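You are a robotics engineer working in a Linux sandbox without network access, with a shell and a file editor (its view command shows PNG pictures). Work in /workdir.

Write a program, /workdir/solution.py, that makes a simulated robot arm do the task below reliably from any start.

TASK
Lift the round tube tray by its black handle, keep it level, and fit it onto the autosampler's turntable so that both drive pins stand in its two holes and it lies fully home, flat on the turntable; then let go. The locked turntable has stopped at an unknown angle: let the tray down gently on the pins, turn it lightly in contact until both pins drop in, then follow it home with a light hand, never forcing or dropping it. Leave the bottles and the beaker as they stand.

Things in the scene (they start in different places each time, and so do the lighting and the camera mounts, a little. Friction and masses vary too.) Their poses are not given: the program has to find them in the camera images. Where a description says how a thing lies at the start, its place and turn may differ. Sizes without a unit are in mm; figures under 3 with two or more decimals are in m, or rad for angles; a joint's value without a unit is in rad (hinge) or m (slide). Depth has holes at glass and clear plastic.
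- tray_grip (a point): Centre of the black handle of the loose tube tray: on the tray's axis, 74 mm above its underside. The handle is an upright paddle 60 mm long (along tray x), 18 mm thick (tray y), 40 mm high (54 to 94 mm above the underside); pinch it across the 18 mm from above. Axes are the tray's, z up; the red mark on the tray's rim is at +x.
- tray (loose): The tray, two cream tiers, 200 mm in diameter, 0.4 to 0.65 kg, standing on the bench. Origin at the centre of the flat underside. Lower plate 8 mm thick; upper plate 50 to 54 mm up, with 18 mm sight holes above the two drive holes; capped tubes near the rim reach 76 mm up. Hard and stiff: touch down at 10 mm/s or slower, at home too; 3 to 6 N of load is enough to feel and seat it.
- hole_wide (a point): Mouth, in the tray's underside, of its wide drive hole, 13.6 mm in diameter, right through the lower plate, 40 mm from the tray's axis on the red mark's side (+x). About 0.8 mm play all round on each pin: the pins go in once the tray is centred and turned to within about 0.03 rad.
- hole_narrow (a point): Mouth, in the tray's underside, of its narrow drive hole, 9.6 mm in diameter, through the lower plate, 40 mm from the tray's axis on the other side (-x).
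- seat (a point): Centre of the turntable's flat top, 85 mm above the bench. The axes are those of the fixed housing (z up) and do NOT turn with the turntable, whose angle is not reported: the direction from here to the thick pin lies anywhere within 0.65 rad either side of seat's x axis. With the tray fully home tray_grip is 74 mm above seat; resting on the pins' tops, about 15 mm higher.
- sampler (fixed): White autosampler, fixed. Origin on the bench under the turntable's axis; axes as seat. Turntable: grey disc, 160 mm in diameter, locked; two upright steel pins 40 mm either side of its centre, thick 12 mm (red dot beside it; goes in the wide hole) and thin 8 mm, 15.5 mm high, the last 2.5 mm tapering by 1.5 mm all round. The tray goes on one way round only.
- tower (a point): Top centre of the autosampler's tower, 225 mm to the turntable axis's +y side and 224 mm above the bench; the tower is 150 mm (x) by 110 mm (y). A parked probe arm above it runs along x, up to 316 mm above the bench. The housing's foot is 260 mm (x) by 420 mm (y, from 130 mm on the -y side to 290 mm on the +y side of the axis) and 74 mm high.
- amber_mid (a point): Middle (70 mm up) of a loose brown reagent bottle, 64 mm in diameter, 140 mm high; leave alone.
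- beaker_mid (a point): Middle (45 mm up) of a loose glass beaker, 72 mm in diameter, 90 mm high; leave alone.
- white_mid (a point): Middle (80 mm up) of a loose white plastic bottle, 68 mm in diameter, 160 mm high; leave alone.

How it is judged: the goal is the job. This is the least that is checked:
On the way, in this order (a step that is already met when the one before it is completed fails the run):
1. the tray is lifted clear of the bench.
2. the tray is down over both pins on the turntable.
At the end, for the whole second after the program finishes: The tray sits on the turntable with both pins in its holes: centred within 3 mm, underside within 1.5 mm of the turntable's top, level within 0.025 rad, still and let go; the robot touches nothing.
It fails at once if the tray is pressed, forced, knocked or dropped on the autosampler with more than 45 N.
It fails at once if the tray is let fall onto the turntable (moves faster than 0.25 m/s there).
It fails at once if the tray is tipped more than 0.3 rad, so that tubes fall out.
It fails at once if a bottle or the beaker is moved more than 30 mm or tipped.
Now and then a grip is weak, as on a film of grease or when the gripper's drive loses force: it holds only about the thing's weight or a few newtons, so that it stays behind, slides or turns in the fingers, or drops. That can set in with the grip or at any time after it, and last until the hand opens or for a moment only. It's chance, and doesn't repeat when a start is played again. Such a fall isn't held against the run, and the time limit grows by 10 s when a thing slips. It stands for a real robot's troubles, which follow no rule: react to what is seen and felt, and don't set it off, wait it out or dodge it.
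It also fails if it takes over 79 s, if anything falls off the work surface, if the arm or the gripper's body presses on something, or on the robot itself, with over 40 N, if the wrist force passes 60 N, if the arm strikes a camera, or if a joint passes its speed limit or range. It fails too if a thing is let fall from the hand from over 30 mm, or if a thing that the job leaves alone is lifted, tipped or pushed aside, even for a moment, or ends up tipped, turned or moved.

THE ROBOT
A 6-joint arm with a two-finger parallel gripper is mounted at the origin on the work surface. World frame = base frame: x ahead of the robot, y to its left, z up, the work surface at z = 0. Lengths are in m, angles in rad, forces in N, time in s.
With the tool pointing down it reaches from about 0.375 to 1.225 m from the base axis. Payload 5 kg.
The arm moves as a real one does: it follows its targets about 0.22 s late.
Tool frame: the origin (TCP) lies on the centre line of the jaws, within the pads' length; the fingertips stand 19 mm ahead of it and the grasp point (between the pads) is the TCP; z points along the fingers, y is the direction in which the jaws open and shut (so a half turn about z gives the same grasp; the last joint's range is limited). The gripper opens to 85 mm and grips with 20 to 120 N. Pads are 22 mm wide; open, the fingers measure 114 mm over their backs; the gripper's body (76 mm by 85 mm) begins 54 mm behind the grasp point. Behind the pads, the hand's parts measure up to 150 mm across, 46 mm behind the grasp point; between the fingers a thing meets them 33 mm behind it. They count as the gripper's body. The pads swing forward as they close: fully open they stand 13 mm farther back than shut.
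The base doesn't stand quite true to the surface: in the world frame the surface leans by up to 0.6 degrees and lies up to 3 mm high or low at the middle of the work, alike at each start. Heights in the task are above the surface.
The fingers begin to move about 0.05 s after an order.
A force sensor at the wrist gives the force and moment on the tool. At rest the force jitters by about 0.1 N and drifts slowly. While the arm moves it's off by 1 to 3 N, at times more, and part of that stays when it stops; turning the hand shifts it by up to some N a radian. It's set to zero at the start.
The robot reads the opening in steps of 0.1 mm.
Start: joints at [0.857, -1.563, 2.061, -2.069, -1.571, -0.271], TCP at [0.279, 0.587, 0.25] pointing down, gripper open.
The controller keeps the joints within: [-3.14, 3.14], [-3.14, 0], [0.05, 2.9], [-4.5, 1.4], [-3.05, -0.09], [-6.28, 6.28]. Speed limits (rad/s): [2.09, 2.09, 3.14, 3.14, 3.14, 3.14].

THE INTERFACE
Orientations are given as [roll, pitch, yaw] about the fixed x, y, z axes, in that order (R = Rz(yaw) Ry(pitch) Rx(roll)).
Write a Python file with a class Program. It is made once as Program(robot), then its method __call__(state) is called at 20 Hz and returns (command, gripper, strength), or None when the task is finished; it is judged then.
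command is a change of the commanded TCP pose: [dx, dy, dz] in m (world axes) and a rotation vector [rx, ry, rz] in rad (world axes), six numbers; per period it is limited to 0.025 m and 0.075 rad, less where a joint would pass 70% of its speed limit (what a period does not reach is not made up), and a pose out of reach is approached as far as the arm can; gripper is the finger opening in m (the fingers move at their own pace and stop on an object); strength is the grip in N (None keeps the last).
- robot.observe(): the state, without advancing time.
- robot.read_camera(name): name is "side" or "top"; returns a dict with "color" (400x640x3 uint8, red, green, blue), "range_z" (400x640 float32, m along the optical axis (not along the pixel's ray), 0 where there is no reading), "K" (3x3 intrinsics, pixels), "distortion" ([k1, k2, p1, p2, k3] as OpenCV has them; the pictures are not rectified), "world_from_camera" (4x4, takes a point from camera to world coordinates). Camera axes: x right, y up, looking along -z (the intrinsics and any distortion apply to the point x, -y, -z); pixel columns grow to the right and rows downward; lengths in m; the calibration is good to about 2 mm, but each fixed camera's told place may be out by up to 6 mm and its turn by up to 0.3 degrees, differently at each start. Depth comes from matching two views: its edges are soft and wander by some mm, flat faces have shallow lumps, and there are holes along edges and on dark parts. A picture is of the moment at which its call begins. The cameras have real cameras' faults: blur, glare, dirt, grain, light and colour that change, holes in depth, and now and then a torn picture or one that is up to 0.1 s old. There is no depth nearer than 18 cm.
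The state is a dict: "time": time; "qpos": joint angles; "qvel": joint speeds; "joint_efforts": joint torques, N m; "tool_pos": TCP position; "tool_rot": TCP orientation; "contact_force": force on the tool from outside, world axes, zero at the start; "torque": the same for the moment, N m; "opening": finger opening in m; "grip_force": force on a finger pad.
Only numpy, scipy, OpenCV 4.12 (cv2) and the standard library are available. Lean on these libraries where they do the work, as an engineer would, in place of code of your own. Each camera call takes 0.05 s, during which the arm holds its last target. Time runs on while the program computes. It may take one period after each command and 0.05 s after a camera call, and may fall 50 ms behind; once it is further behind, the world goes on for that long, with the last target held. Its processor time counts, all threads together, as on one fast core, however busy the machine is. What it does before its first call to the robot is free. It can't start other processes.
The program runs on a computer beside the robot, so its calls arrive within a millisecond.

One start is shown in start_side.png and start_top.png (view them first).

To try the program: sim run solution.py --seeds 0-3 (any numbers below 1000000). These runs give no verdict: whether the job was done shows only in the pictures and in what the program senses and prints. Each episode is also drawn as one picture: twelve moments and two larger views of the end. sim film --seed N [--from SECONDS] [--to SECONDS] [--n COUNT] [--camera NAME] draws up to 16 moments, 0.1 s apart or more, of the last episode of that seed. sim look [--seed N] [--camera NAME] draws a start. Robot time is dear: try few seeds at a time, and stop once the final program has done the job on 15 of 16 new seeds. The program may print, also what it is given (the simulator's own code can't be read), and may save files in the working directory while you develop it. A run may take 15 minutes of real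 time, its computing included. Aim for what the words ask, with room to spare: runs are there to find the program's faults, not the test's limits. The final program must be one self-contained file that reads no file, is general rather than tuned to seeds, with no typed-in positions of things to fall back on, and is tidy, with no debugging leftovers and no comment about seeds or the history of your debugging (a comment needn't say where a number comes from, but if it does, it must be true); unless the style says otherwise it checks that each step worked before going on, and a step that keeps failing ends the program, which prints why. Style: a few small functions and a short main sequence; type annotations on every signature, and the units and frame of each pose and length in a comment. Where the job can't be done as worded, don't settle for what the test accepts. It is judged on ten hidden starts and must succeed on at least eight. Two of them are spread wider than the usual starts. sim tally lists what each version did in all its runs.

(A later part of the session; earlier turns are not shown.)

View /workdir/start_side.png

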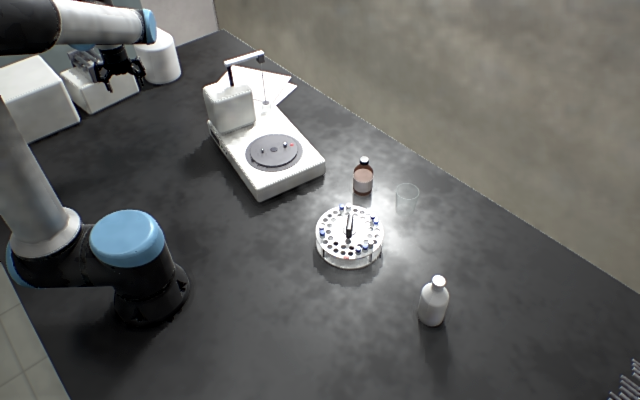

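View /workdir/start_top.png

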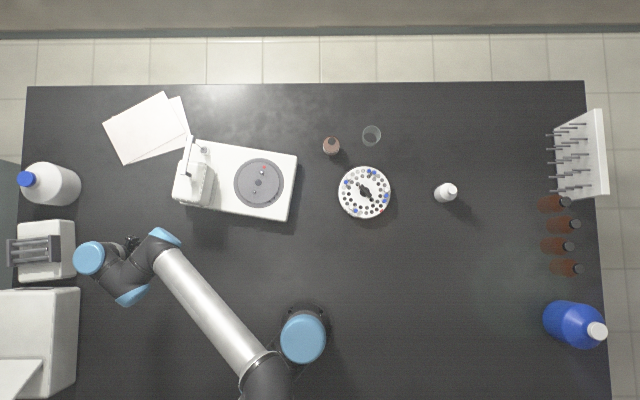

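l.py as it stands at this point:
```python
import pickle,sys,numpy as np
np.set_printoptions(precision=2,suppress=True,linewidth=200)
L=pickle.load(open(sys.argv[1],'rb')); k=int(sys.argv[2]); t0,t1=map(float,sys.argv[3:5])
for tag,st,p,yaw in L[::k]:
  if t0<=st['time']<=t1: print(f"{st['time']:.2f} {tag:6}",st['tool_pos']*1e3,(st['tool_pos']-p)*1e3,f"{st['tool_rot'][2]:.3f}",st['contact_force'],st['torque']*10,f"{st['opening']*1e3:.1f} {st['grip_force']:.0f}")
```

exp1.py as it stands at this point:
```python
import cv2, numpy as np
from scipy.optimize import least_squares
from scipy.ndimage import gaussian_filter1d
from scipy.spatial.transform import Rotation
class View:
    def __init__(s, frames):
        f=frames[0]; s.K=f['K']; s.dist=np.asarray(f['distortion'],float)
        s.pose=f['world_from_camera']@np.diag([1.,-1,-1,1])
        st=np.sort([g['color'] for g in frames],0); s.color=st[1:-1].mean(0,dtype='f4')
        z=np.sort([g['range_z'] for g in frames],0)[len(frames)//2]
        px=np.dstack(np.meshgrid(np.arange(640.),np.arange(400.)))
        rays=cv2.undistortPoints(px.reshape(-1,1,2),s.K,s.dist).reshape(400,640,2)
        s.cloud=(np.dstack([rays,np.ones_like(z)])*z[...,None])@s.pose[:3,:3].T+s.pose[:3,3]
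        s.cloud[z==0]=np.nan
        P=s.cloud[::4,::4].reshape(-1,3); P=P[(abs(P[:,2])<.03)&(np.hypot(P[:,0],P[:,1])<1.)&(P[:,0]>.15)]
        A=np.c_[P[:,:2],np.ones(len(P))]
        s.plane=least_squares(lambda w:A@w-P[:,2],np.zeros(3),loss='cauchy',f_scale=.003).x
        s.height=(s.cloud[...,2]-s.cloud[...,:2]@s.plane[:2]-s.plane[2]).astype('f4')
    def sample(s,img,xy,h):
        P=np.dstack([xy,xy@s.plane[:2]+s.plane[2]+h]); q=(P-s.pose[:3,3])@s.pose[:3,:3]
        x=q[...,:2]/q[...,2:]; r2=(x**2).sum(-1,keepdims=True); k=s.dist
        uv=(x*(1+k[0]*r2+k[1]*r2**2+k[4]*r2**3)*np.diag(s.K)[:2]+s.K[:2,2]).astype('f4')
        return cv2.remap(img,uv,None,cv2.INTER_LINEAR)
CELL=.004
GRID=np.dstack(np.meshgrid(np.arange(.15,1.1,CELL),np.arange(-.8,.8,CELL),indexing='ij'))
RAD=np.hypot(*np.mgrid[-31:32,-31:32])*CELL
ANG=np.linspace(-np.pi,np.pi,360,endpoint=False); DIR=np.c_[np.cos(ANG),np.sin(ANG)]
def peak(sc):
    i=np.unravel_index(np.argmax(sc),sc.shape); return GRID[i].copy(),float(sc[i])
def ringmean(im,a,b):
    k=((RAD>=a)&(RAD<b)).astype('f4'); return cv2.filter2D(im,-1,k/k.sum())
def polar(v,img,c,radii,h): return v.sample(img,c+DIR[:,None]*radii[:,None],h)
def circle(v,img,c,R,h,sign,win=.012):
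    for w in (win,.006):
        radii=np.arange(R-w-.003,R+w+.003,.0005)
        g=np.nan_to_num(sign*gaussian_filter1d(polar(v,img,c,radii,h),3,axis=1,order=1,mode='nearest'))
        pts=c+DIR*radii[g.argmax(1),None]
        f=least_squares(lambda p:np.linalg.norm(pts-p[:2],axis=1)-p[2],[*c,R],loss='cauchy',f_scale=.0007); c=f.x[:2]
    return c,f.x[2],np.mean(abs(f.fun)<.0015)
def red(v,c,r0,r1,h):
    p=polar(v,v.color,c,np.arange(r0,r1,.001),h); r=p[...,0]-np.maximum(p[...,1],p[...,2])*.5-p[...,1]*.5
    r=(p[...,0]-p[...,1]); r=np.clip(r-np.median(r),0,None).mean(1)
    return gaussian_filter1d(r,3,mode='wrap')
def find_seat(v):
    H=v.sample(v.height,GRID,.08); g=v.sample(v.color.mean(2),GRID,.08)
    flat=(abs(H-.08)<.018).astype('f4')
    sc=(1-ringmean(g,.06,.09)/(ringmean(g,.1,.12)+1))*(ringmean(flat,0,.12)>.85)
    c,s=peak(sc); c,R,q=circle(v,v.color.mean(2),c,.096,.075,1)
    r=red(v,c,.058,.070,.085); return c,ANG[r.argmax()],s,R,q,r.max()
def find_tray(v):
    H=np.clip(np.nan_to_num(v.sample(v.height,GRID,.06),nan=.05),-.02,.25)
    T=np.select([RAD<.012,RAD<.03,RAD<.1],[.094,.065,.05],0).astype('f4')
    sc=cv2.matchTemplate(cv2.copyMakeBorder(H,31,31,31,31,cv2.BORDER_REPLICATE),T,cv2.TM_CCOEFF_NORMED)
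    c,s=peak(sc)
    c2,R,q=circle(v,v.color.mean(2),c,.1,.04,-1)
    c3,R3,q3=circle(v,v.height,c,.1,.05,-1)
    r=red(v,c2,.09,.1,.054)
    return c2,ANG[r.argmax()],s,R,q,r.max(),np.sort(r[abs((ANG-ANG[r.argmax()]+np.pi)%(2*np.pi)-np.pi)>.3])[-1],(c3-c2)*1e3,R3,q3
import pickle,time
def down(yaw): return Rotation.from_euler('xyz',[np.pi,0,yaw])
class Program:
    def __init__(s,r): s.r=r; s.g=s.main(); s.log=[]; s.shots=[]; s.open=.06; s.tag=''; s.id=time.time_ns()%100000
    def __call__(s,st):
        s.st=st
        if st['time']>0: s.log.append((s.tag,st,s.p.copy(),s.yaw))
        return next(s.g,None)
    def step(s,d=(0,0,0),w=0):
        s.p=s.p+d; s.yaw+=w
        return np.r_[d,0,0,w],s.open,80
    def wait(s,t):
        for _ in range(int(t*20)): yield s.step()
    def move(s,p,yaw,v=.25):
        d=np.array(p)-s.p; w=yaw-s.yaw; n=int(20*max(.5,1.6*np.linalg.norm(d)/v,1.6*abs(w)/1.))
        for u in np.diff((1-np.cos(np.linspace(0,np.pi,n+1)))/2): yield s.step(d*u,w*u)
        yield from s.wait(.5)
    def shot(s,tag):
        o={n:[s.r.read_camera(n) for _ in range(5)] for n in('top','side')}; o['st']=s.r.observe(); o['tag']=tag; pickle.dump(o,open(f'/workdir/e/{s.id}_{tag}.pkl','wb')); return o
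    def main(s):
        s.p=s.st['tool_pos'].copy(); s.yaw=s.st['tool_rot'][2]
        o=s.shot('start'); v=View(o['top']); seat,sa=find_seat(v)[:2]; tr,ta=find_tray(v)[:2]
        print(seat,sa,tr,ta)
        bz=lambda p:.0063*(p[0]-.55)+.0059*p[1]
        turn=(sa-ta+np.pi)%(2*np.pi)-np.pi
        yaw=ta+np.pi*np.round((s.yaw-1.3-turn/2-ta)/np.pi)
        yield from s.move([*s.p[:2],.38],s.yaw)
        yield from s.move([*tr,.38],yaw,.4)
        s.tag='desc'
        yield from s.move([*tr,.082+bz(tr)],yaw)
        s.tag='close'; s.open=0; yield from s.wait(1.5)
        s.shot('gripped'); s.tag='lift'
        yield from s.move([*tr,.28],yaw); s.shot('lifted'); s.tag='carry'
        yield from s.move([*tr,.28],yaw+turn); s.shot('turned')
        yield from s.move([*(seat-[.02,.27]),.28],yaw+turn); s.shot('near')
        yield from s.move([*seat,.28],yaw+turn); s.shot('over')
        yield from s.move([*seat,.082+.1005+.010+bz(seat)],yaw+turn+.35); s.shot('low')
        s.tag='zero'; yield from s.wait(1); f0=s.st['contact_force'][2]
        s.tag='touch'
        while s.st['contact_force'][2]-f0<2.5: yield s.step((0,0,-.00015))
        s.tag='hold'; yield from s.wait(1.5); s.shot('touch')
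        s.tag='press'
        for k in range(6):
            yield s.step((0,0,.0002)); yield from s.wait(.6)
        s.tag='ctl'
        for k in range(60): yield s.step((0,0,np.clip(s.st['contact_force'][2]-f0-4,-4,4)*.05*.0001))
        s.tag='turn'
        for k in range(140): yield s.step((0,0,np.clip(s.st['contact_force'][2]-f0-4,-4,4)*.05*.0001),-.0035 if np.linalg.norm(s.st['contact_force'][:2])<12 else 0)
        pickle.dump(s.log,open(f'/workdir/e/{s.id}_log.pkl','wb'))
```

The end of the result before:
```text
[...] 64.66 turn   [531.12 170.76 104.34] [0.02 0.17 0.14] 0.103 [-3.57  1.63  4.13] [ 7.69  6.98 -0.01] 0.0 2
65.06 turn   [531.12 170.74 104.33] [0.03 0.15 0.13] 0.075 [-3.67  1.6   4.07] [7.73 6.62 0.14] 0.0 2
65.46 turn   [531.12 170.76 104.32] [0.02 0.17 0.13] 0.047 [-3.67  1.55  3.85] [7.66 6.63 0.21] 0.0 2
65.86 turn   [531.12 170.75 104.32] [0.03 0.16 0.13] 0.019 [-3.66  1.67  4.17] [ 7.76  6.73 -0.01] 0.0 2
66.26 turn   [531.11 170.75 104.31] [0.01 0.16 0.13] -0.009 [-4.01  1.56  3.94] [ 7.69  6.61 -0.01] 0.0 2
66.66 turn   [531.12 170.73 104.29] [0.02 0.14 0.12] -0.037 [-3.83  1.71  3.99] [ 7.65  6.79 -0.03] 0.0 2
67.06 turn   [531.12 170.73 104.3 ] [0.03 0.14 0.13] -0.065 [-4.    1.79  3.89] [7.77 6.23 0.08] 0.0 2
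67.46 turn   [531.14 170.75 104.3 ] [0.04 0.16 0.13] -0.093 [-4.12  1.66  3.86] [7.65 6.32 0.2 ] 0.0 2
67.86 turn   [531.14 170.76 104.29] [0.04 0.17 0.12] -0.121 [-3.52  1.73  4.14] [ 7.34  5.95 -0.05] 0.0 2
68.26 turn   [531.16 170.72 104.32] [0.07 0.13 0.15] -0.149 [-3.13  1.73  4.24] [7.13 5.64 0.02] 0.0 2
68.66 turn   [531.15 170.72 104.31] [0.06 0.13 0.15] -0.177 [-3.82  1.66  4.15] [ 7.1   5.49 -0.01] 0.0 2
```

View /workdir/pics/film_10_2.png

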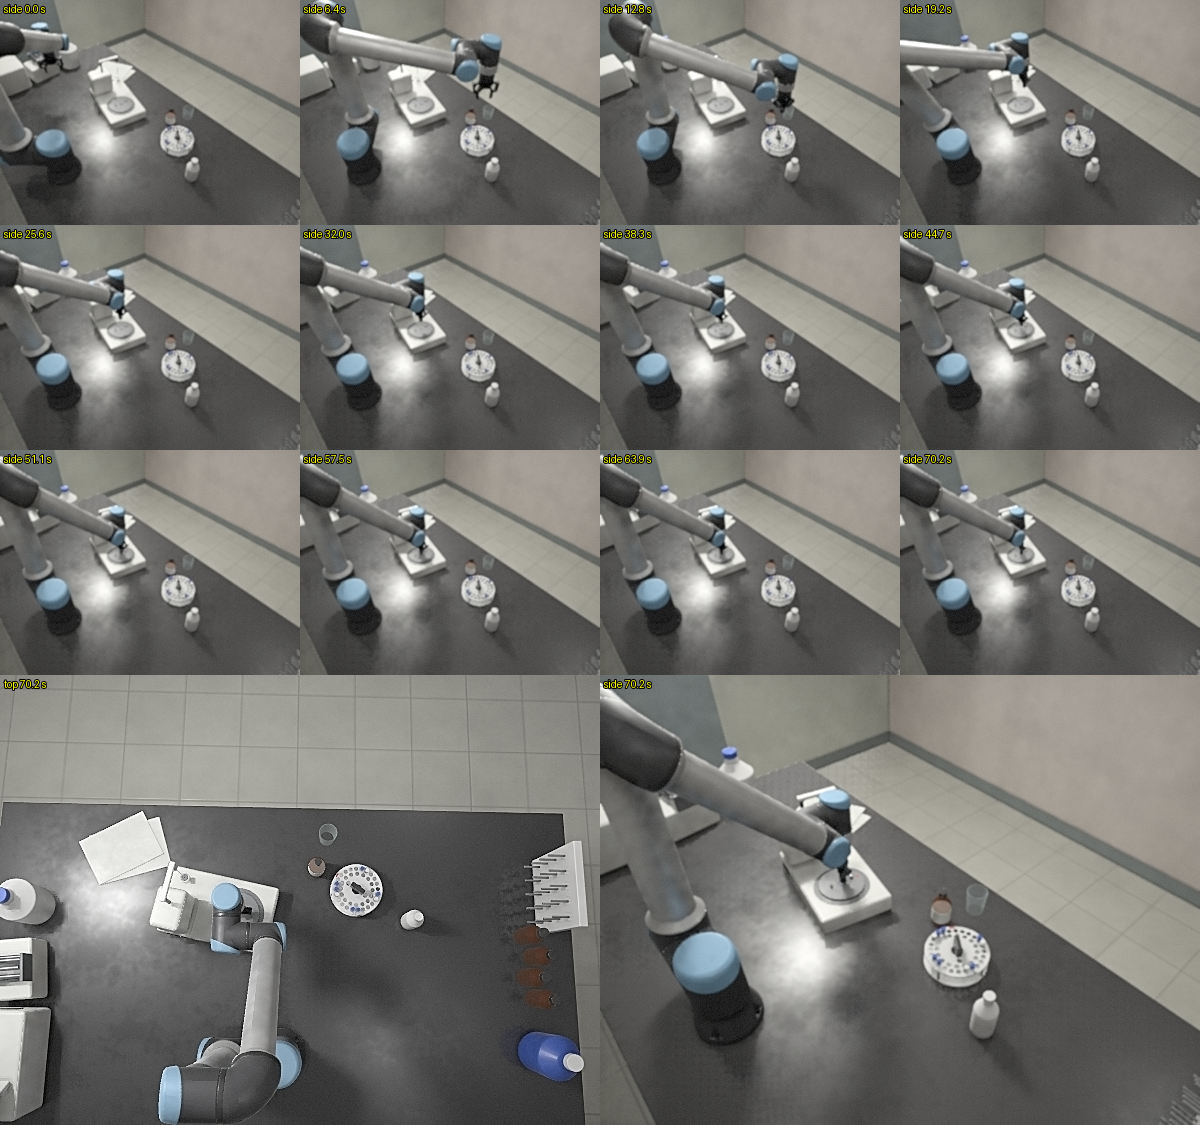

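```bash
cd /workdir; rm e/32217_{g,li,lo,n,o,t}*d.pkl e/32217_{low,near,over,touch}.pkl; python3 - <<'E'
s=open('exp1.py').read()
s=s.replace("s.shot('lifted'); s.tag='carry'","s.shot('lifted'); s.tag='carry'\n        if s.st['opening']<.01: print('lost'); return")
s=s.replace(".1005+.010",".1005+.005").replace("-.00015))","-.0001))").replace("s.tag='hold'; yield from","s.tag='hold'; yield s.step((0,0,s.st['tool_pos'][2]-s.p[2])); yield from")
open('exp1.py','w').write(s)
E
sim run exp1.py --seeds 2; ls e; python3 l.py $(ls -t e/*log.pkl|head -1) 4 8.5 12.5;  python3 l.py $(ls -t e/*log.pkl|head -1) 3 23 100
```

```text
seed 2: ran (42.87 s, 0.17 s of it while the program computed)
  peaks (forces smoothed over 0.04 s; joint_speed as a share of its limit): {'wrist_N': 6.92, 'joint_speed': 0.4}
  printed:
    [0.53109128 0.17059095] -0.06981317007977328 [ 0.63243998 -0.28027605] 0.9424777960769379
seed 2 drawn, picture: /workdir/pics/film_11_2.png
1 run
32217_log.pkl
32217_start.pkl
4650_gripped.pkl
4650_lifted.pkl
4650_log.pkl
4650_low.pkl
4650_near.pkl
4650_over.pkl
4650_start.pkl
4650_touch.pkl
4650_turned.pkl
8.52 desc   [ 632.45 -280.26   81.03] [0.01 0.02 0.16] 0.942 [ 0.05 -0.52  0.06] [ 0.1   0.02 -0.1 ] 60.0 0
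8.72 close  [ 632.46 -280.27   80.88] [0.02 0.01 0.02] 0.942 [ 0.01 -0.38 -0.12] [-0.02 -0.09  0.04] 46.8 0
8.92 close  [ 632.46 -280.26   80.94] [0.02 0.01 0.07] 0.942 [-6.06  4.19 17.74] [10.88 14.66 -6.92] 17.3 58
9.12 close  [ 632.64 -280.39   81.12] [ 0.2  -0.12  0.25] 0.942 [-0.24  0.02  3.47] [ 0.76  0.66 -0.15] 16.8 80
9.32 close  [ 632.63 -280.39   81.1 ] [ 0.19 -0.12  0.24] 0.942 [-0.41 -0.1   3.13] [ 0.91  0.7  -0.29] 16.8 80
9.52 close  [ 632.61 -280.38   81.11] [ 0.17 -0.1   0.24] 0.942 [-0.37  0.01  3.4 ] [ 0.81  0.83 -0.21] 16.8 80
9.72 close  [ 632.62 -280.41   81.12] [ 0.18 -0.13  0.26] 0.942 [-0.06 -0.05  3.43] [ 0.79  0.77 -0.12] 16.8 80
9.92 close  [ 632.63 -280.42   81.12] [ 0.19 -0.14  0.26] 0.942 [-0.22 -0.28  3.16] [ 0.87  0.81 -0.26] 16.8 80
10.62 lift   [ 632.62 -280.41   81.1 ] [ 0.18 -0.14 -0.55] 0.942 [-0.34 -0.18  3.27] [ 0.7   0.76 -0.3 ] 16.8 80
10.82 lift   [ 632.04 -279.97   82.89] [ -0.4    0.31 -16.99] 0.942 [ 0.04 -0.75 -5.86] [ 0.44 -0.11 -0.1 ] 16.8 78
11.02 lift   [ 632.05 -279.97  100.45] [ -0.39   0.31 -37.59] 0.942 [-0.55 -0.07 -5.94] [ 0.21 -0.38  0.01] 16.8 78
11.22 lift   [ 632.37 -280.22  136.32] [ -0.07   0.06 -50.37] 0.942 [-0.06  0.06 -4.58] [ 0.48 -0.31  0.07] 16.8 78
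11.42 lift   [ 632.68 -280.43  182.78] [  0.24  -0.15 -51.  ] 0.943 [ 1.2   0.02 -4.42] [ 0.21 -0.41 -0.1 ] 16.8 78
11.62 lift   [ 632.77 -280.51  228.62] [  0.33  -0.23 -39.07] 0.942 [ 0.7   0.18 -5.9 ] [ 0.3  -0.65  0.07] 16.8 78
11.82 lift   [ 632.62 -280.38  262.37] [  0.18  -0.1  -17.63] 0.942 [ 0.29 -0.89 -3.34] [ 0.34 -0.26  0.04] 16.8 78
12.02 lift   [ 632.42 -280.23  276.63] [-0.02  0.05 -3.37] 0.942 [-0.31 -0.24 -4.84] [ 0.46 -0.41 -0.06] 16.8 78
12.22 lift   [ 632.26 -280.09  279.09] [-0.18  0.19 -0.91] 0.943 [ 0.25 -0.4  -5.1 ] [ 0.42 -0.24  0.02] 16.8 78
23.07 touch  [530.77 170.57 187.99] [-0.32 -0.02 -0.3 ] 0.280 [-0.97 -0.8  -5.05] [ 0.24 -0.67 -0.02] 16.8 79
23.22 touch  [530.76 170.61 187.92] [-0.33  0.02 -0.06] 0.280 [-0.81 -0.75 -4.97] [ 0.14 -0.59 -0.26] 16.8 79
23.37 touch  [530.75 170.61 187.69] [-0.34  0.02  0.  ] 0.280 [-0.94 -0.69 -4.55] [ 0.3  -0.55 -0.25] 16.8 79
23.52 touch  [530.74 170.61 187.41] [-0.35  0.02  0.02] 0.280 [-1.08 -0.95 -4.92] [ 0.39 -0.72  0.05] 16.8 79
23.67 touch  [530.76 170.6  187.1 ] [-0.33  0.    0.02] 0.280 [-1.1  -0.91 -4.94] [ 0.14 -0.66 -0.21] 16.8 79
23.82 touch  [530.74 170.6  186.82] [-0.35  0.01  0.03] 0.280 [-1.03 -1.08 -4.83] [ 0.1  -0.67 -0.12] 16.8 79
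23.97 touch  [530.76 170.6  186.51] [-0.33  0.    0.02] 0.280 [-1.29 -1.07 -5.16] [ 0.35 -0.65 -0.22] 16.8 79
24.12 touch  [530.74 170.6  186.21] [-0.36  0.01  0.02] 0.280 [-0.85 -0.86 -4.92] [ 0.22 -0.68 -0.21] 16.8 79
24.27 touch  [530.75 170.6  185.9 ] [-0.34  0.01  0.01] 0.280 [-0.97 -0.78 -5.15] [ 0.2  -0.52 -0.19] 16.8 79
24.42 touch  [530.77 170.61 185.63] [-0.33  0.02  0.04] 0.280 [-1.06 -1.08 -4.88] [ 0.18 -0.52 -0.13] 16.8 79
24.57 touch  [530.74 170.6  185.3 ] [-0.35  0.    0.02] 0.280 [-0.9  -0.87 -4.86] [ 0.13 -0.56 -0.32] 16.8 79
24.72 touch  [530.75 170.61 185.02] [-0.34  0.01  0.03] 0.280 [-0.96 -1.07 -5.06] [ 0.17 -0.54 -0.31] 16.8 79
24.87 touch  [530.73 170.59 184.69] [-0.36  0.    0.  ] 0.280 [-1.1  -1.07 -4.97] [ 0.34 -0.74 -0.26] 16.8 79
25.02 touch  [530.75 170.6  184.41] [-0.34  0.01  0.02] 0.280 [-0.97 -0.75 -4.92] [ 0.28 -0.62 -0.18] 16.8 79
25.17 touch  [530.77 170.61 184.15] [-0.32  0.02  0.06] 0.280 [-0.77 -1.02 -5.09] [ 0.23 -0.57 -0.21] 16.8 79
25.32 touch  [530.76 170.6  183.83] [-0.33  0.    0.04] 0.280 [-1.2  -1.   -5.33] [ 0.26 -0.6  -0.14] 16.8 79
25.47 touch  [530.76 170.58 183.51] [-0.34 -0.01  0.03] 0.280 [-1.25 -0.83 -4.65] [ 0.21 -0.75 -0.29] 16.8 79
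25.62 touch  [530.88 170.62 183.37] [-0.21  0.03  0.19] 0.280 [-2.12 -0.88 -1.08] [ 0.93  3.69 -0.23] 16.8 79
25.77 hold   [531.   170.59 183.33] [-0.09  0.   -0.05] 0.280 [-2.75 -0.85  1.46] [ 0.48  6.2  -0.38] 16.8 79
25.92 hold   [531.01 170.61 183.36] [-0.08  0.02 -0.02] 0.280 [-2.72 -1.01  1.51] [ 0.32  6.36 -0.05] 16.8 79
26.07 hold   [531.01 170.6  183.33] [-0.08  0.01 -0.05] 0.280 [-2.67 -0.83  1.38] [ 0.27  6.2  -0.23] 16.8 79
26.22 hold   [531.   170.61 183.32] [-0.09  0.02 -0.05] 0.280 [-2.9  -0.94  1.24] [ 0.22  6.2  -0.35] 16.8 79
26.37 hold   [530.99 170.61 183.33] [-0.1   0.01 -0.05] 0.280 [-2.81 -0.99  1.06] [ 0.2   5.86 -0.13] 16.8 79
26.52 hold   [531.01 170.62 183.34] [-0.08  0.03 -0.03] 0.280 [-2.68 -0.93  1.11] [ 0.3   5.99 -0.32] 16.8 79
26.67 hold   [530.99 170.6  183.34] [-0.1   0.01 -0.03] 0.280 [-2.69 -1.16  1.32] [ 0.25  6.14 -0.41] 16.8 79
26.82 hold   [531.   170.61 183.33] [-0.1   0.02 -0.04] 0.280 [-2.97 -1.01  1.27] [ 0.31  6.05 -0.31] 16.8 79
26.97 hold   [530.98 170.62 183.34] [-0.11  0.03 -0.03] 0.280 [-2.76 -1.02  1.22] [ 0.26  6.17 -0.24] 16.8 79
27.12 hold   [530.99 170.61 183.33] [-0.1   0.02 -0.04] 0.280 [-2.83 -1.04  1.35] [ 0.21  6.03 -0.04] 16.8 79
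27.77 press  [530.99 170.61 183.33] [-0.11  0.02 -0.25] 0.280 [-2.79 -1.14  0.86] [ 0.06  5.76 -0.2 ] 16.8 79
27.92 press  [530.94 170.61 183.36] [-0.15  0.02 -0.21] 0.280 [-1.41 -1.05 -1.56] [ 0.02  1.44 -0.21] 16.8 79
28.07 press  [530.94 170.59 183.39] [-0.15  0.   -0.18] 0.280 [-1.09 -1.14 -1.93] [ 0.1   0.7  -0.09] 16.8 79
28.22 press  [530.94 170.59 183.39] [-0.15  0.   -0.19] 0.280 [-1.06 -1.3  -2.28] [ 0.    0.62 -0.5 ] 16.8 79
28.37 press  [530.92 170.61 183.36] [-0.17  0.02 -0.42] 0.280 [-0.71 -1.24 -2.15] [-0.03  0.58 -0.11] 16.8 79
28.52 press  [530.9  170.58 183.43] [-0.19 -0.01 -0.34] 0.280 [-0.74 -1.23 -3.2 ] [-0.24 -0.22 -0.26] 16.8 79
28.67 press  [530.86 170.6  183.47] [-0.23  0.01 -0.31] 0.280 [-0.69 -1.07 -3.72] [-0.42 -0.91 -0.08] 16.8 79
28.82 press  [530.86 170.58 183.49] [-0.23 -0.02 -0.28] 0.280 [-0.64 -1.1  -3.98] [-0.32 -0.83 -0.15] 16.8 79
28.97 press  [530.85 170.59 183.49] [-0.24 -0.   -0.29] 0.280 [-0.75 -1.3  -3.86] [-0.23 -0.96 -0.16] 16.8 79
29.12 press  [530.82 170.59 183.51] [-0.27 -0.   -0.46] 0.280 [-0.67 -1.1  -4.5 ] [-0.06 -0.77 -0.23] 16.8 79
29.27 press  [530.77 170.59 183.54] [-0.32 -0.   -0.44] 0.280 [-1.01 -1.21 -4.93] [ 0.34 -0.51 -0.29] 16.8 79
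29.42 press  [530.75 170.58 183.57] [-0.34 -0.01 -0.41] 0.280 [-1.08 -1.1  -4.97] [ 0.28 -0.73 -0.25] 16.8 79
29.57 press  [530.74 170.61 183.56] [-0.35  0.02 -0.41] 0.280 [-1.1  -0.9  -5.15] [ 0.29 -0.61 -0.19] 16.8 79
29.72 press  [530.75 170.59 183.58] [-0.34 -0.01 -0.59] 0.280 [-1.23 -0.83 -5.08] [ 0.04 -0.65 -0.15] 16.8 79
29.87 press  [530.75 170.6  183.71] [-0.34  0.01 -0.46] 0.280 [-1.11 -1.11 -5.11] [ 0.2 -0.6 -0.2] 16.8 79
30.02 press  [530.76 170.57 183.77] [-0.33 -0.02 -0.41] 0.280 [-1.39 -1.09 -4.97] [ 0.26 -0.63 -0.27] 16.8 79
30.17 press  [530.75 170.59 183.76] [-0.34 -0.   -0.42] 0.280 [-1.16 -0.98 -4.85] [ 0.3  -0.6  -0.35] 16.8 79
30.32 press  [530.76 170.6  183.77] [-0.33  0.01 -0.61] 0.280 [-1.04 -0.94 -5.13] [ 0.23 -0.53 -0.34] 16.8 79
30.47 press  [530.75 170.6  183.86] [-0.35  0.01 -0.52] 0.280 [-1.03 -1.11 -5.03] [ 0.38 -0.68 -0.28] 16.8 79
30.62 press  [530.75 170.59 183.94] [-0.35 -0.   -0.44] 0.280 [-1.24 -1.02 -5.24] [ 0.43 -0.52 -0.16] 16.8 79
30.77 press  [530.77 170.58 183.98] [-0.32 -0.01 -0.39] 0.280 [-1.04 -1.03 -4.98] [ 0.18 -0.6  -0.3 ] 16.8 79
30.92 press  [530.74 170.59 183.96] [-0.35  0.   -0.41] 0.280 [-1.   -1.06 -5.23] [ 0.29 -0.57 -0.24] 16.8 79
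31.07 press  [530.73 170.6  183.99] [-0.36  0.01 -0.58] 0.280 [-1.14 -1.02 -5.42] [ 0.09 -0.66 -0.13] 16.8 79
31.22 press  [530.76 170.6  184.13] [-0.33  0.   -0.45] 0.280 [-1.24 -0.97 -5.17] [ 0.13 -0.43 -0.22] 16.8 79
31.37 press  [530.76 170.6  184.2 ] [-0.33  0.   -0.38] 0.280 [-1.06 -0.9  -5.05] [ 0.42 -0.55 -0.14] 16.8 79
31.52 press  [530.73 170.59 184.16] [-0.36 -0.   -0.41] 0.280 [-0.84 -1.22 -5.14] [ 0.34 -0.57 -0.17] 16.8 79
31.67 ctl    [530.75 170.59 184.19] [-0.34  0.   -0.35] 0.280 [-0.89 -1.19 -5.12] [ 0.34 -0.68 -0.12] 16.8 79
31.82 ctl    [530.75 170.59 184.13] [-0.34  0.   -0.35] 0.280 [-0.89 -1.14 -5.11] [ 0.35 -0.58 -0.28] 16.8 79
31.97 ctl    [530.74 170.59 184.1 ] [-0.35 -0.   -0.32] 0.280 [-1.34 -0.83 -5.18] [ 0.16 -0.65 -0.29] 16.8 79
32.12 ctl    [530.75 170.61 184.06] [-0.34  0.02 -0.3 ] 0.280 [-1.25 -0.92 -5.26] [ 0.42 -0.57 -0.08] 16.8 79
32.27 ctl    [530.73 170.59 183.98] [-0.36  0.   -0.31] 0.280 [-0.98 -1.15 -5.25] [ 0.29 -0.61 -0.15] 16.8 79
32.42 ctl    [530.75 170.58 183.93] [-0.34 -0.01 -0.3 ] 0.280 [-0.91 -0.88 -5.09] [ 0.23 -0.59 -0.27] 16.8 79
32.57 ctl    [530.73 170.61 183.84] [-0.36  0.02 -0.33] 0.280 [-0.97 -0.84 -5.25] [ 0.25 -0.48 -0.2 ] 16.8 79
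32.72 ctl    [530.72 170.6  183.76] [-0.37  0.01 -0.35] 0.280 [-1.14 -0.95 -5.2 ] [ 0.22 -0.68 -0.12] 16.8 79
32.87 ctl    [530.73 170.59 183.73] [-0.36  0.   -0.32] 0.280 [-1.21 -1.02 -5.27] [ 0.2  -0.54 -0.32] 16.8 79
33.02 ctl    [530.76 170.6  183.68] [-0.33  0.01 -0.31] 0.280 [-1.31 -0.91 -5.1 ] [ 0.42 -0.56 -0.33] 16.8 79
33.17 ctl    [530.76 170.62 183.62] [-0.33  0.03 -0.31] 0.280 [-1.21 -0.92 -5.08] [ 0.31 -0.55 -0.2 ] 16.8 79
33.32 ctl    [530.74 170.59 183.54] [-0.35 -0.   -0.34] 0.280 [-1.22 -0.74 -5.31] [ 0.3  -0.58 -0.27] 16.8 79
33.47 ctl    [530.78 170.59 183.53] [-0.31 -0.   -0.29] 0.280 [-1.05 -0.99 -4.72] [ 0.06 -0.38 -0.09] 16.8 78
33.62 ctl    [530.79 170.6  183.49] [-0.3   0.01 -0.27] 0.280 [-1.32 -0.85 -4.13] [ 0.55  0.02 -0.2 ] 16.8 78
33.77 ctl    [530.8  170.61 183.45] [-0.29  0.02 -0.27] 0.280 [-1.14 -0.58 -3.74] [ 0.63  0.52 -0.36] 16.8 79
33.92 ctl    [530.82 170.58 183.44] [-0.27 -0.01 -0.24] 0.280 [-1.46 -0.94 -3.42] [ 0.82  1.   -0.45] 16.8 79
34.07 ctl    [530.84 170.61 183.42] [-0.25  0.02 -0.22] 0.280 [-1.47 -0.84 -2.65] [ 0.75  1.3  -0.09] 16.8 79
34.22 ctl    [530.87 170.6  183.41] [-0.22  0.01 -0.2 ] 0.280 [-1.26 -0.61 -2.76] [ 0.89  1.58 -0.24] 16.8 79
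34.37 ctl    [530.87 170.61 183.38] [-0.22  0.02 -0.21] 0.280 [-1.51 -0.64 -2.16] [ 0.87  2.29 -0.1 ] 16.8 79
34.52 ctl    [530.87 170.63 183.39] [-0.22  0.04 -0.19] 0.280 [-1.63 -0.89 -1.85] [ 0.99  3.08 -0.02] 16.8 79
34.67 turn   [530.88 170.59 183.37] [-0.21 -0.   -0.19] 0.280 [-1.97 -0.74 -1.54] [ 0.68  3.65 -0.23] 16.8 79
34.82 turn   [530.93 170.59 183.39] [-0.16 -0.   -0.15] 0.275 [-1.1  -1.27 -2.08] [-0.18  1.06  0.05] 16.8 79
34.97 turn   [530.94 170.58 183.36] [-0.15 -0.01 -0.17] 0.267 [-1.39 -1.03 -2.03] [-0.49  0.92  0.16] 16.8 79
35.12 turn   [530.96 170.58 183.38] [-0.13 -0.01 -0.13] 0.257 [-1.42 -1.2  -1.86] [-0.35  1.02  0.04] 16.8 79
35.27 turn   [530.98 170.57 183.38] [-0.11 -0.02 -0.11] 0.246 [-0.98 -1.34 -1.4 ] [-0.31  1.06  0.04] 16.8 79
35.42 turn   [530.98 170.59 183.37] [-0.11 -0.01 -0.12] 0.236 [-1.56 -0.79 -1.51] [-0.32  1.07 -0.04] 16.8 79
35.57 turn   [530.98 170.6  183.38] [-0.11  0.01 -0.1 ] 0.225 [-1.55 -0.94 -1.67] [-0.25  1.06  0.13] 16.8 79
35.72 turn   [531.01 170.57 183.36] [-0.09 -0.02 -0.11] 0.215 [-0.94 -1.24 -1.62] [-0.26  1.07  0.13] 16.8 79
35.87 turn   [530.99 170.6  183.37] [-0.1   0.01 -0.09] 0.204 [-0.73 -0.75 -1.18] [-0.31  1.09  0.06] 16.8 79
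36.02 turn   [531.01 170.59 183.37] [-0.08 -0.   -0.08] 0.194 [-1.02 -0.9  -1.03] [-0.35  0.87  0.11] 16.8 79
36.17 turn   [530.99 170.59 183.36] [-0.1  0.  -0.1] 0.183 [-1.27 -0.72 -1.32] [-0.16  0.82 -0.16] 16.8 79
36.32 turn   [531.   170.58 183.37] [-0.09 -0.01 -0.09] 0.173 [-1.33 -0.62 -0.93] [-0.28  1.02  0.3 ] 16.8 79
36.47 turn   [530.99 170.59 183.33] [-0.1  -0.   -0.12] 0.162 [-1.41 -1.21 -1.23] [-0.32  0.99 -0.09] 16.8 79
36.62 turn   [531.   170.59 183.36] [-0.09 -0.   -0.09] 0.152 [-1.52 -1.01 -1.03] [-0.12  0.96  0.09] 16.8 79
36.77 turn   [531.   170.57 183.34] [-0.09 -0.02 -0.11] 0.141 [-1.41 -0.99 -0.97] [-0.3   0.74 -0.18] 16.8 79
36.92 turn   [531.   170.59 183.33] [-0.09  0.   -0.11] 0.131 [-1.29 -1.18 -1.03] [-0.29  1.02  0.24] 16.8 79
37.07 turn   [531.02 170.59 183.36] [-0.07 -0.   -0.09] 0.120 [-0.88 -0.64 -1.17] [-0.37  0.81 -0.04] 16.8 79
37.22 turn   [531.   170.6  183.34] [-0.09  0.01 -0.09] 0.110 [-1.21 -0.91 -1.44] [-0.24  1.08  0.2 ] 16.8 79
37.37 turn   [531.01 170.58 183.34] [-0.08 -0.01 -0.09] 0.099 [-1.4  -0.51 -0.81] [-0.2   1.06  0.2 ] 16.8 79
37.52 turn   [531.   170.59 183.32] [-0.09  0.   -0.11] 0.089 [-1.26 -0.62 -0.92] [ 0.09  0.78 -0.04] 16.8 79
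37.67 turn   [531.01 170.59 183.32] [-0.08 -0.   -0.11] 0.078 [-1.37 -0.75 -0.81] [0.15 0.6  0.04] 16.8 79
37.82 turn   [531.   170.61 183.32] [-0.1   0.02 -0.1 ] 0.068 [-1.06 -0.75 -1.23] [0.46 0.63 0.16] 16.8 79
37.97 turn   [531.   170.61 183.31] [-0.09  0.02 -0.12] 0.057 [-1.21 -0.51 -0.95] [0.86 0.34 0.07] 16.8 79
38.12 turn   [530.97 170.61 183.29] [-0.12  0.02 -0.13] 0.047 [-1.15 -0.47 -2.31] [ 1.14  0.2  -0.18] 16.8 79
38.27 turn   [530.98 170.61 183.28] [-0.12  0.02 -0.12] 0.036 [-1.76 -0.88 -2.22] [ 1.68 -0.47  0.02] 16.8 79
38.42 turn   [530.96 170.62 183.27] [-0.13  0.03 -0.11] 0.026 [-1.45 -0.33 -2.88] [ 2.57 -1.   -0.2 ] 16.8 79
38.57 turn   [530.92 170.63 183.19] [-0.17  0.04 -0.16] 0.015 [-1.29 -0.3  -2.88] [ 1.94 -1.49 -0.18] 16.8 79
38.72 turn   [530.94 170.63 183.18] [-0.15  0.04 -0.14] 0.005 [-1.79 -0.38 -2.74] [ 2.21 -1.7   0.15] 16.8 79
38.87 turn   [530.94 170.63 183.15] [-0.15  0.04 -0.14] -0.006 [-1.6  -0.34 -2.64] [ 2.21 -1.92 -0.12] 16.8 79
39.02 turn   [530.96 170.63 183.15] [-0.13  0.04 -0.12] -0.016 [-1.34 -0.28 -2.41] [ 2.34 -2.04 -0.01] 16.8 79
39.17 turn   [530.95 170.64 183.1 ] [-0.14  0.05 -0.14] -0.027 [-1.46 -0.14 -2.87] [ 2.17 -1.96 -0.12] 16.8 79
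39.32 turn   [530.96 170.62 183.1 ] [-0.13  0.03 -0.12] -0.037 [-1.47 -0.35 -2.68] [ 1.96 -2.03 -0.01] 16.8 79
39.47 turn   [530.94 170.64 183.05] [-0.15  0.05 -0.14] -0.048 [-1.35 -0.56 -3.27] [ 1.55 -1.94 -0.23] 16.8 79
39.62 turn   [530.86 170.61 182.92] [-0.23  0.02 -0.23] -0.058 [-1.23 -1.34 -4.72] [-0.32 -1.56 -0.31] 16.8 79
39.77 turn   [530.74 170.6  182.77] [-0.35  0.01 -0.33] -0.069 [-1.5  -1.1  -5.22] [-0.56 -0.44 -0.13] 16.8 78
39.92 turn   [530.79 170.52 182.77] [-0.3  -0.07 -0.27] -0.079 [-2.01 -2.49 -4.87] [-5.3   0.05  0.57] 16.8 78
40.07 turn   [530.78 170.44 182.68] [-0.31 -0.15 -0.3 ] -0.090 [-2.22 -4.27 -3.76] [-11.02   0.83   1.37] 16.8 78
40.22 turn   [530.88 170.5  182.76] [-0.21 -0.09 -0.18] -0.100 [-2.5  -0.97 -0.61] [-0.06  4.58 -0.34] 16.8 79
40.37 turn   [530.99 170.54 182.88] [-0.11 -0.05 -0.08] -0.111 [-2.63 -2.26  0.36] [-4.55  6.21  0.45] 16.8 79
40.52 turn   [531.06 170.51 182.95] [-0.03 -0.08 -0.04] -0.121 [-2.17 -2.59  1.06] [-5.82  4.    0.38] 16.8 79
40.67 turn   [531.12 170.48 183.02] [ 0.03 -0.11  0.01] -0.132 [-1.84 -2.52  1.57] [-6.04  3.24  0.6 ] 16.8 79
40.82 turn   [531.15 170.5  183.06] [ 0.06 -0.1   0.01] -0.142 [-2.2  -2.57  1.39] [-6.09  2.94  0.58] 16.8 79
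40.97 turn   [531.13 170.5  183.08] [ 0.04 -0.09  0.  ] -0.153 [-1.74 -2.51  0.86] [-6.06  2.74  0.63] 16.8 79
41.12 turn   [531.14 170.49 183.12] [ 0.04 -0.1   0.01] -0.163 [-1.82 -2.58  0.83] [-6.01  2.59  0.46] 16.8 79
41.27 turn   [531.13 170.49 183.14] [ 0.04 -0.11  0.  ] -0.174 [-1.72 -2.83  1.27] [-5.83  2.55  0.75] 16.8 79
41.42 turn   [531.12 170.5  183.16] [ 0.03 -0.09 -0.  ] -0.184 [-2.11 -2.63  0.43] [-5.63  2.32  0.26] 16.8 79
41.57 turn   [531.12 170.51 183.17] [ 0.02 -0.08 -0.02] -0.195 [-1.74 -2.77  0.35] [-4.67  2.06  0.57] 16.8 79
rm: cannot remove 'e/32217_lo*d.pkl': No such file or directory
rm: cannot remove 'e/32217_n*d.pkl': No such file or directory
rm: cannot remove 'e/32217_o*d.pkl': No such file or directory
```

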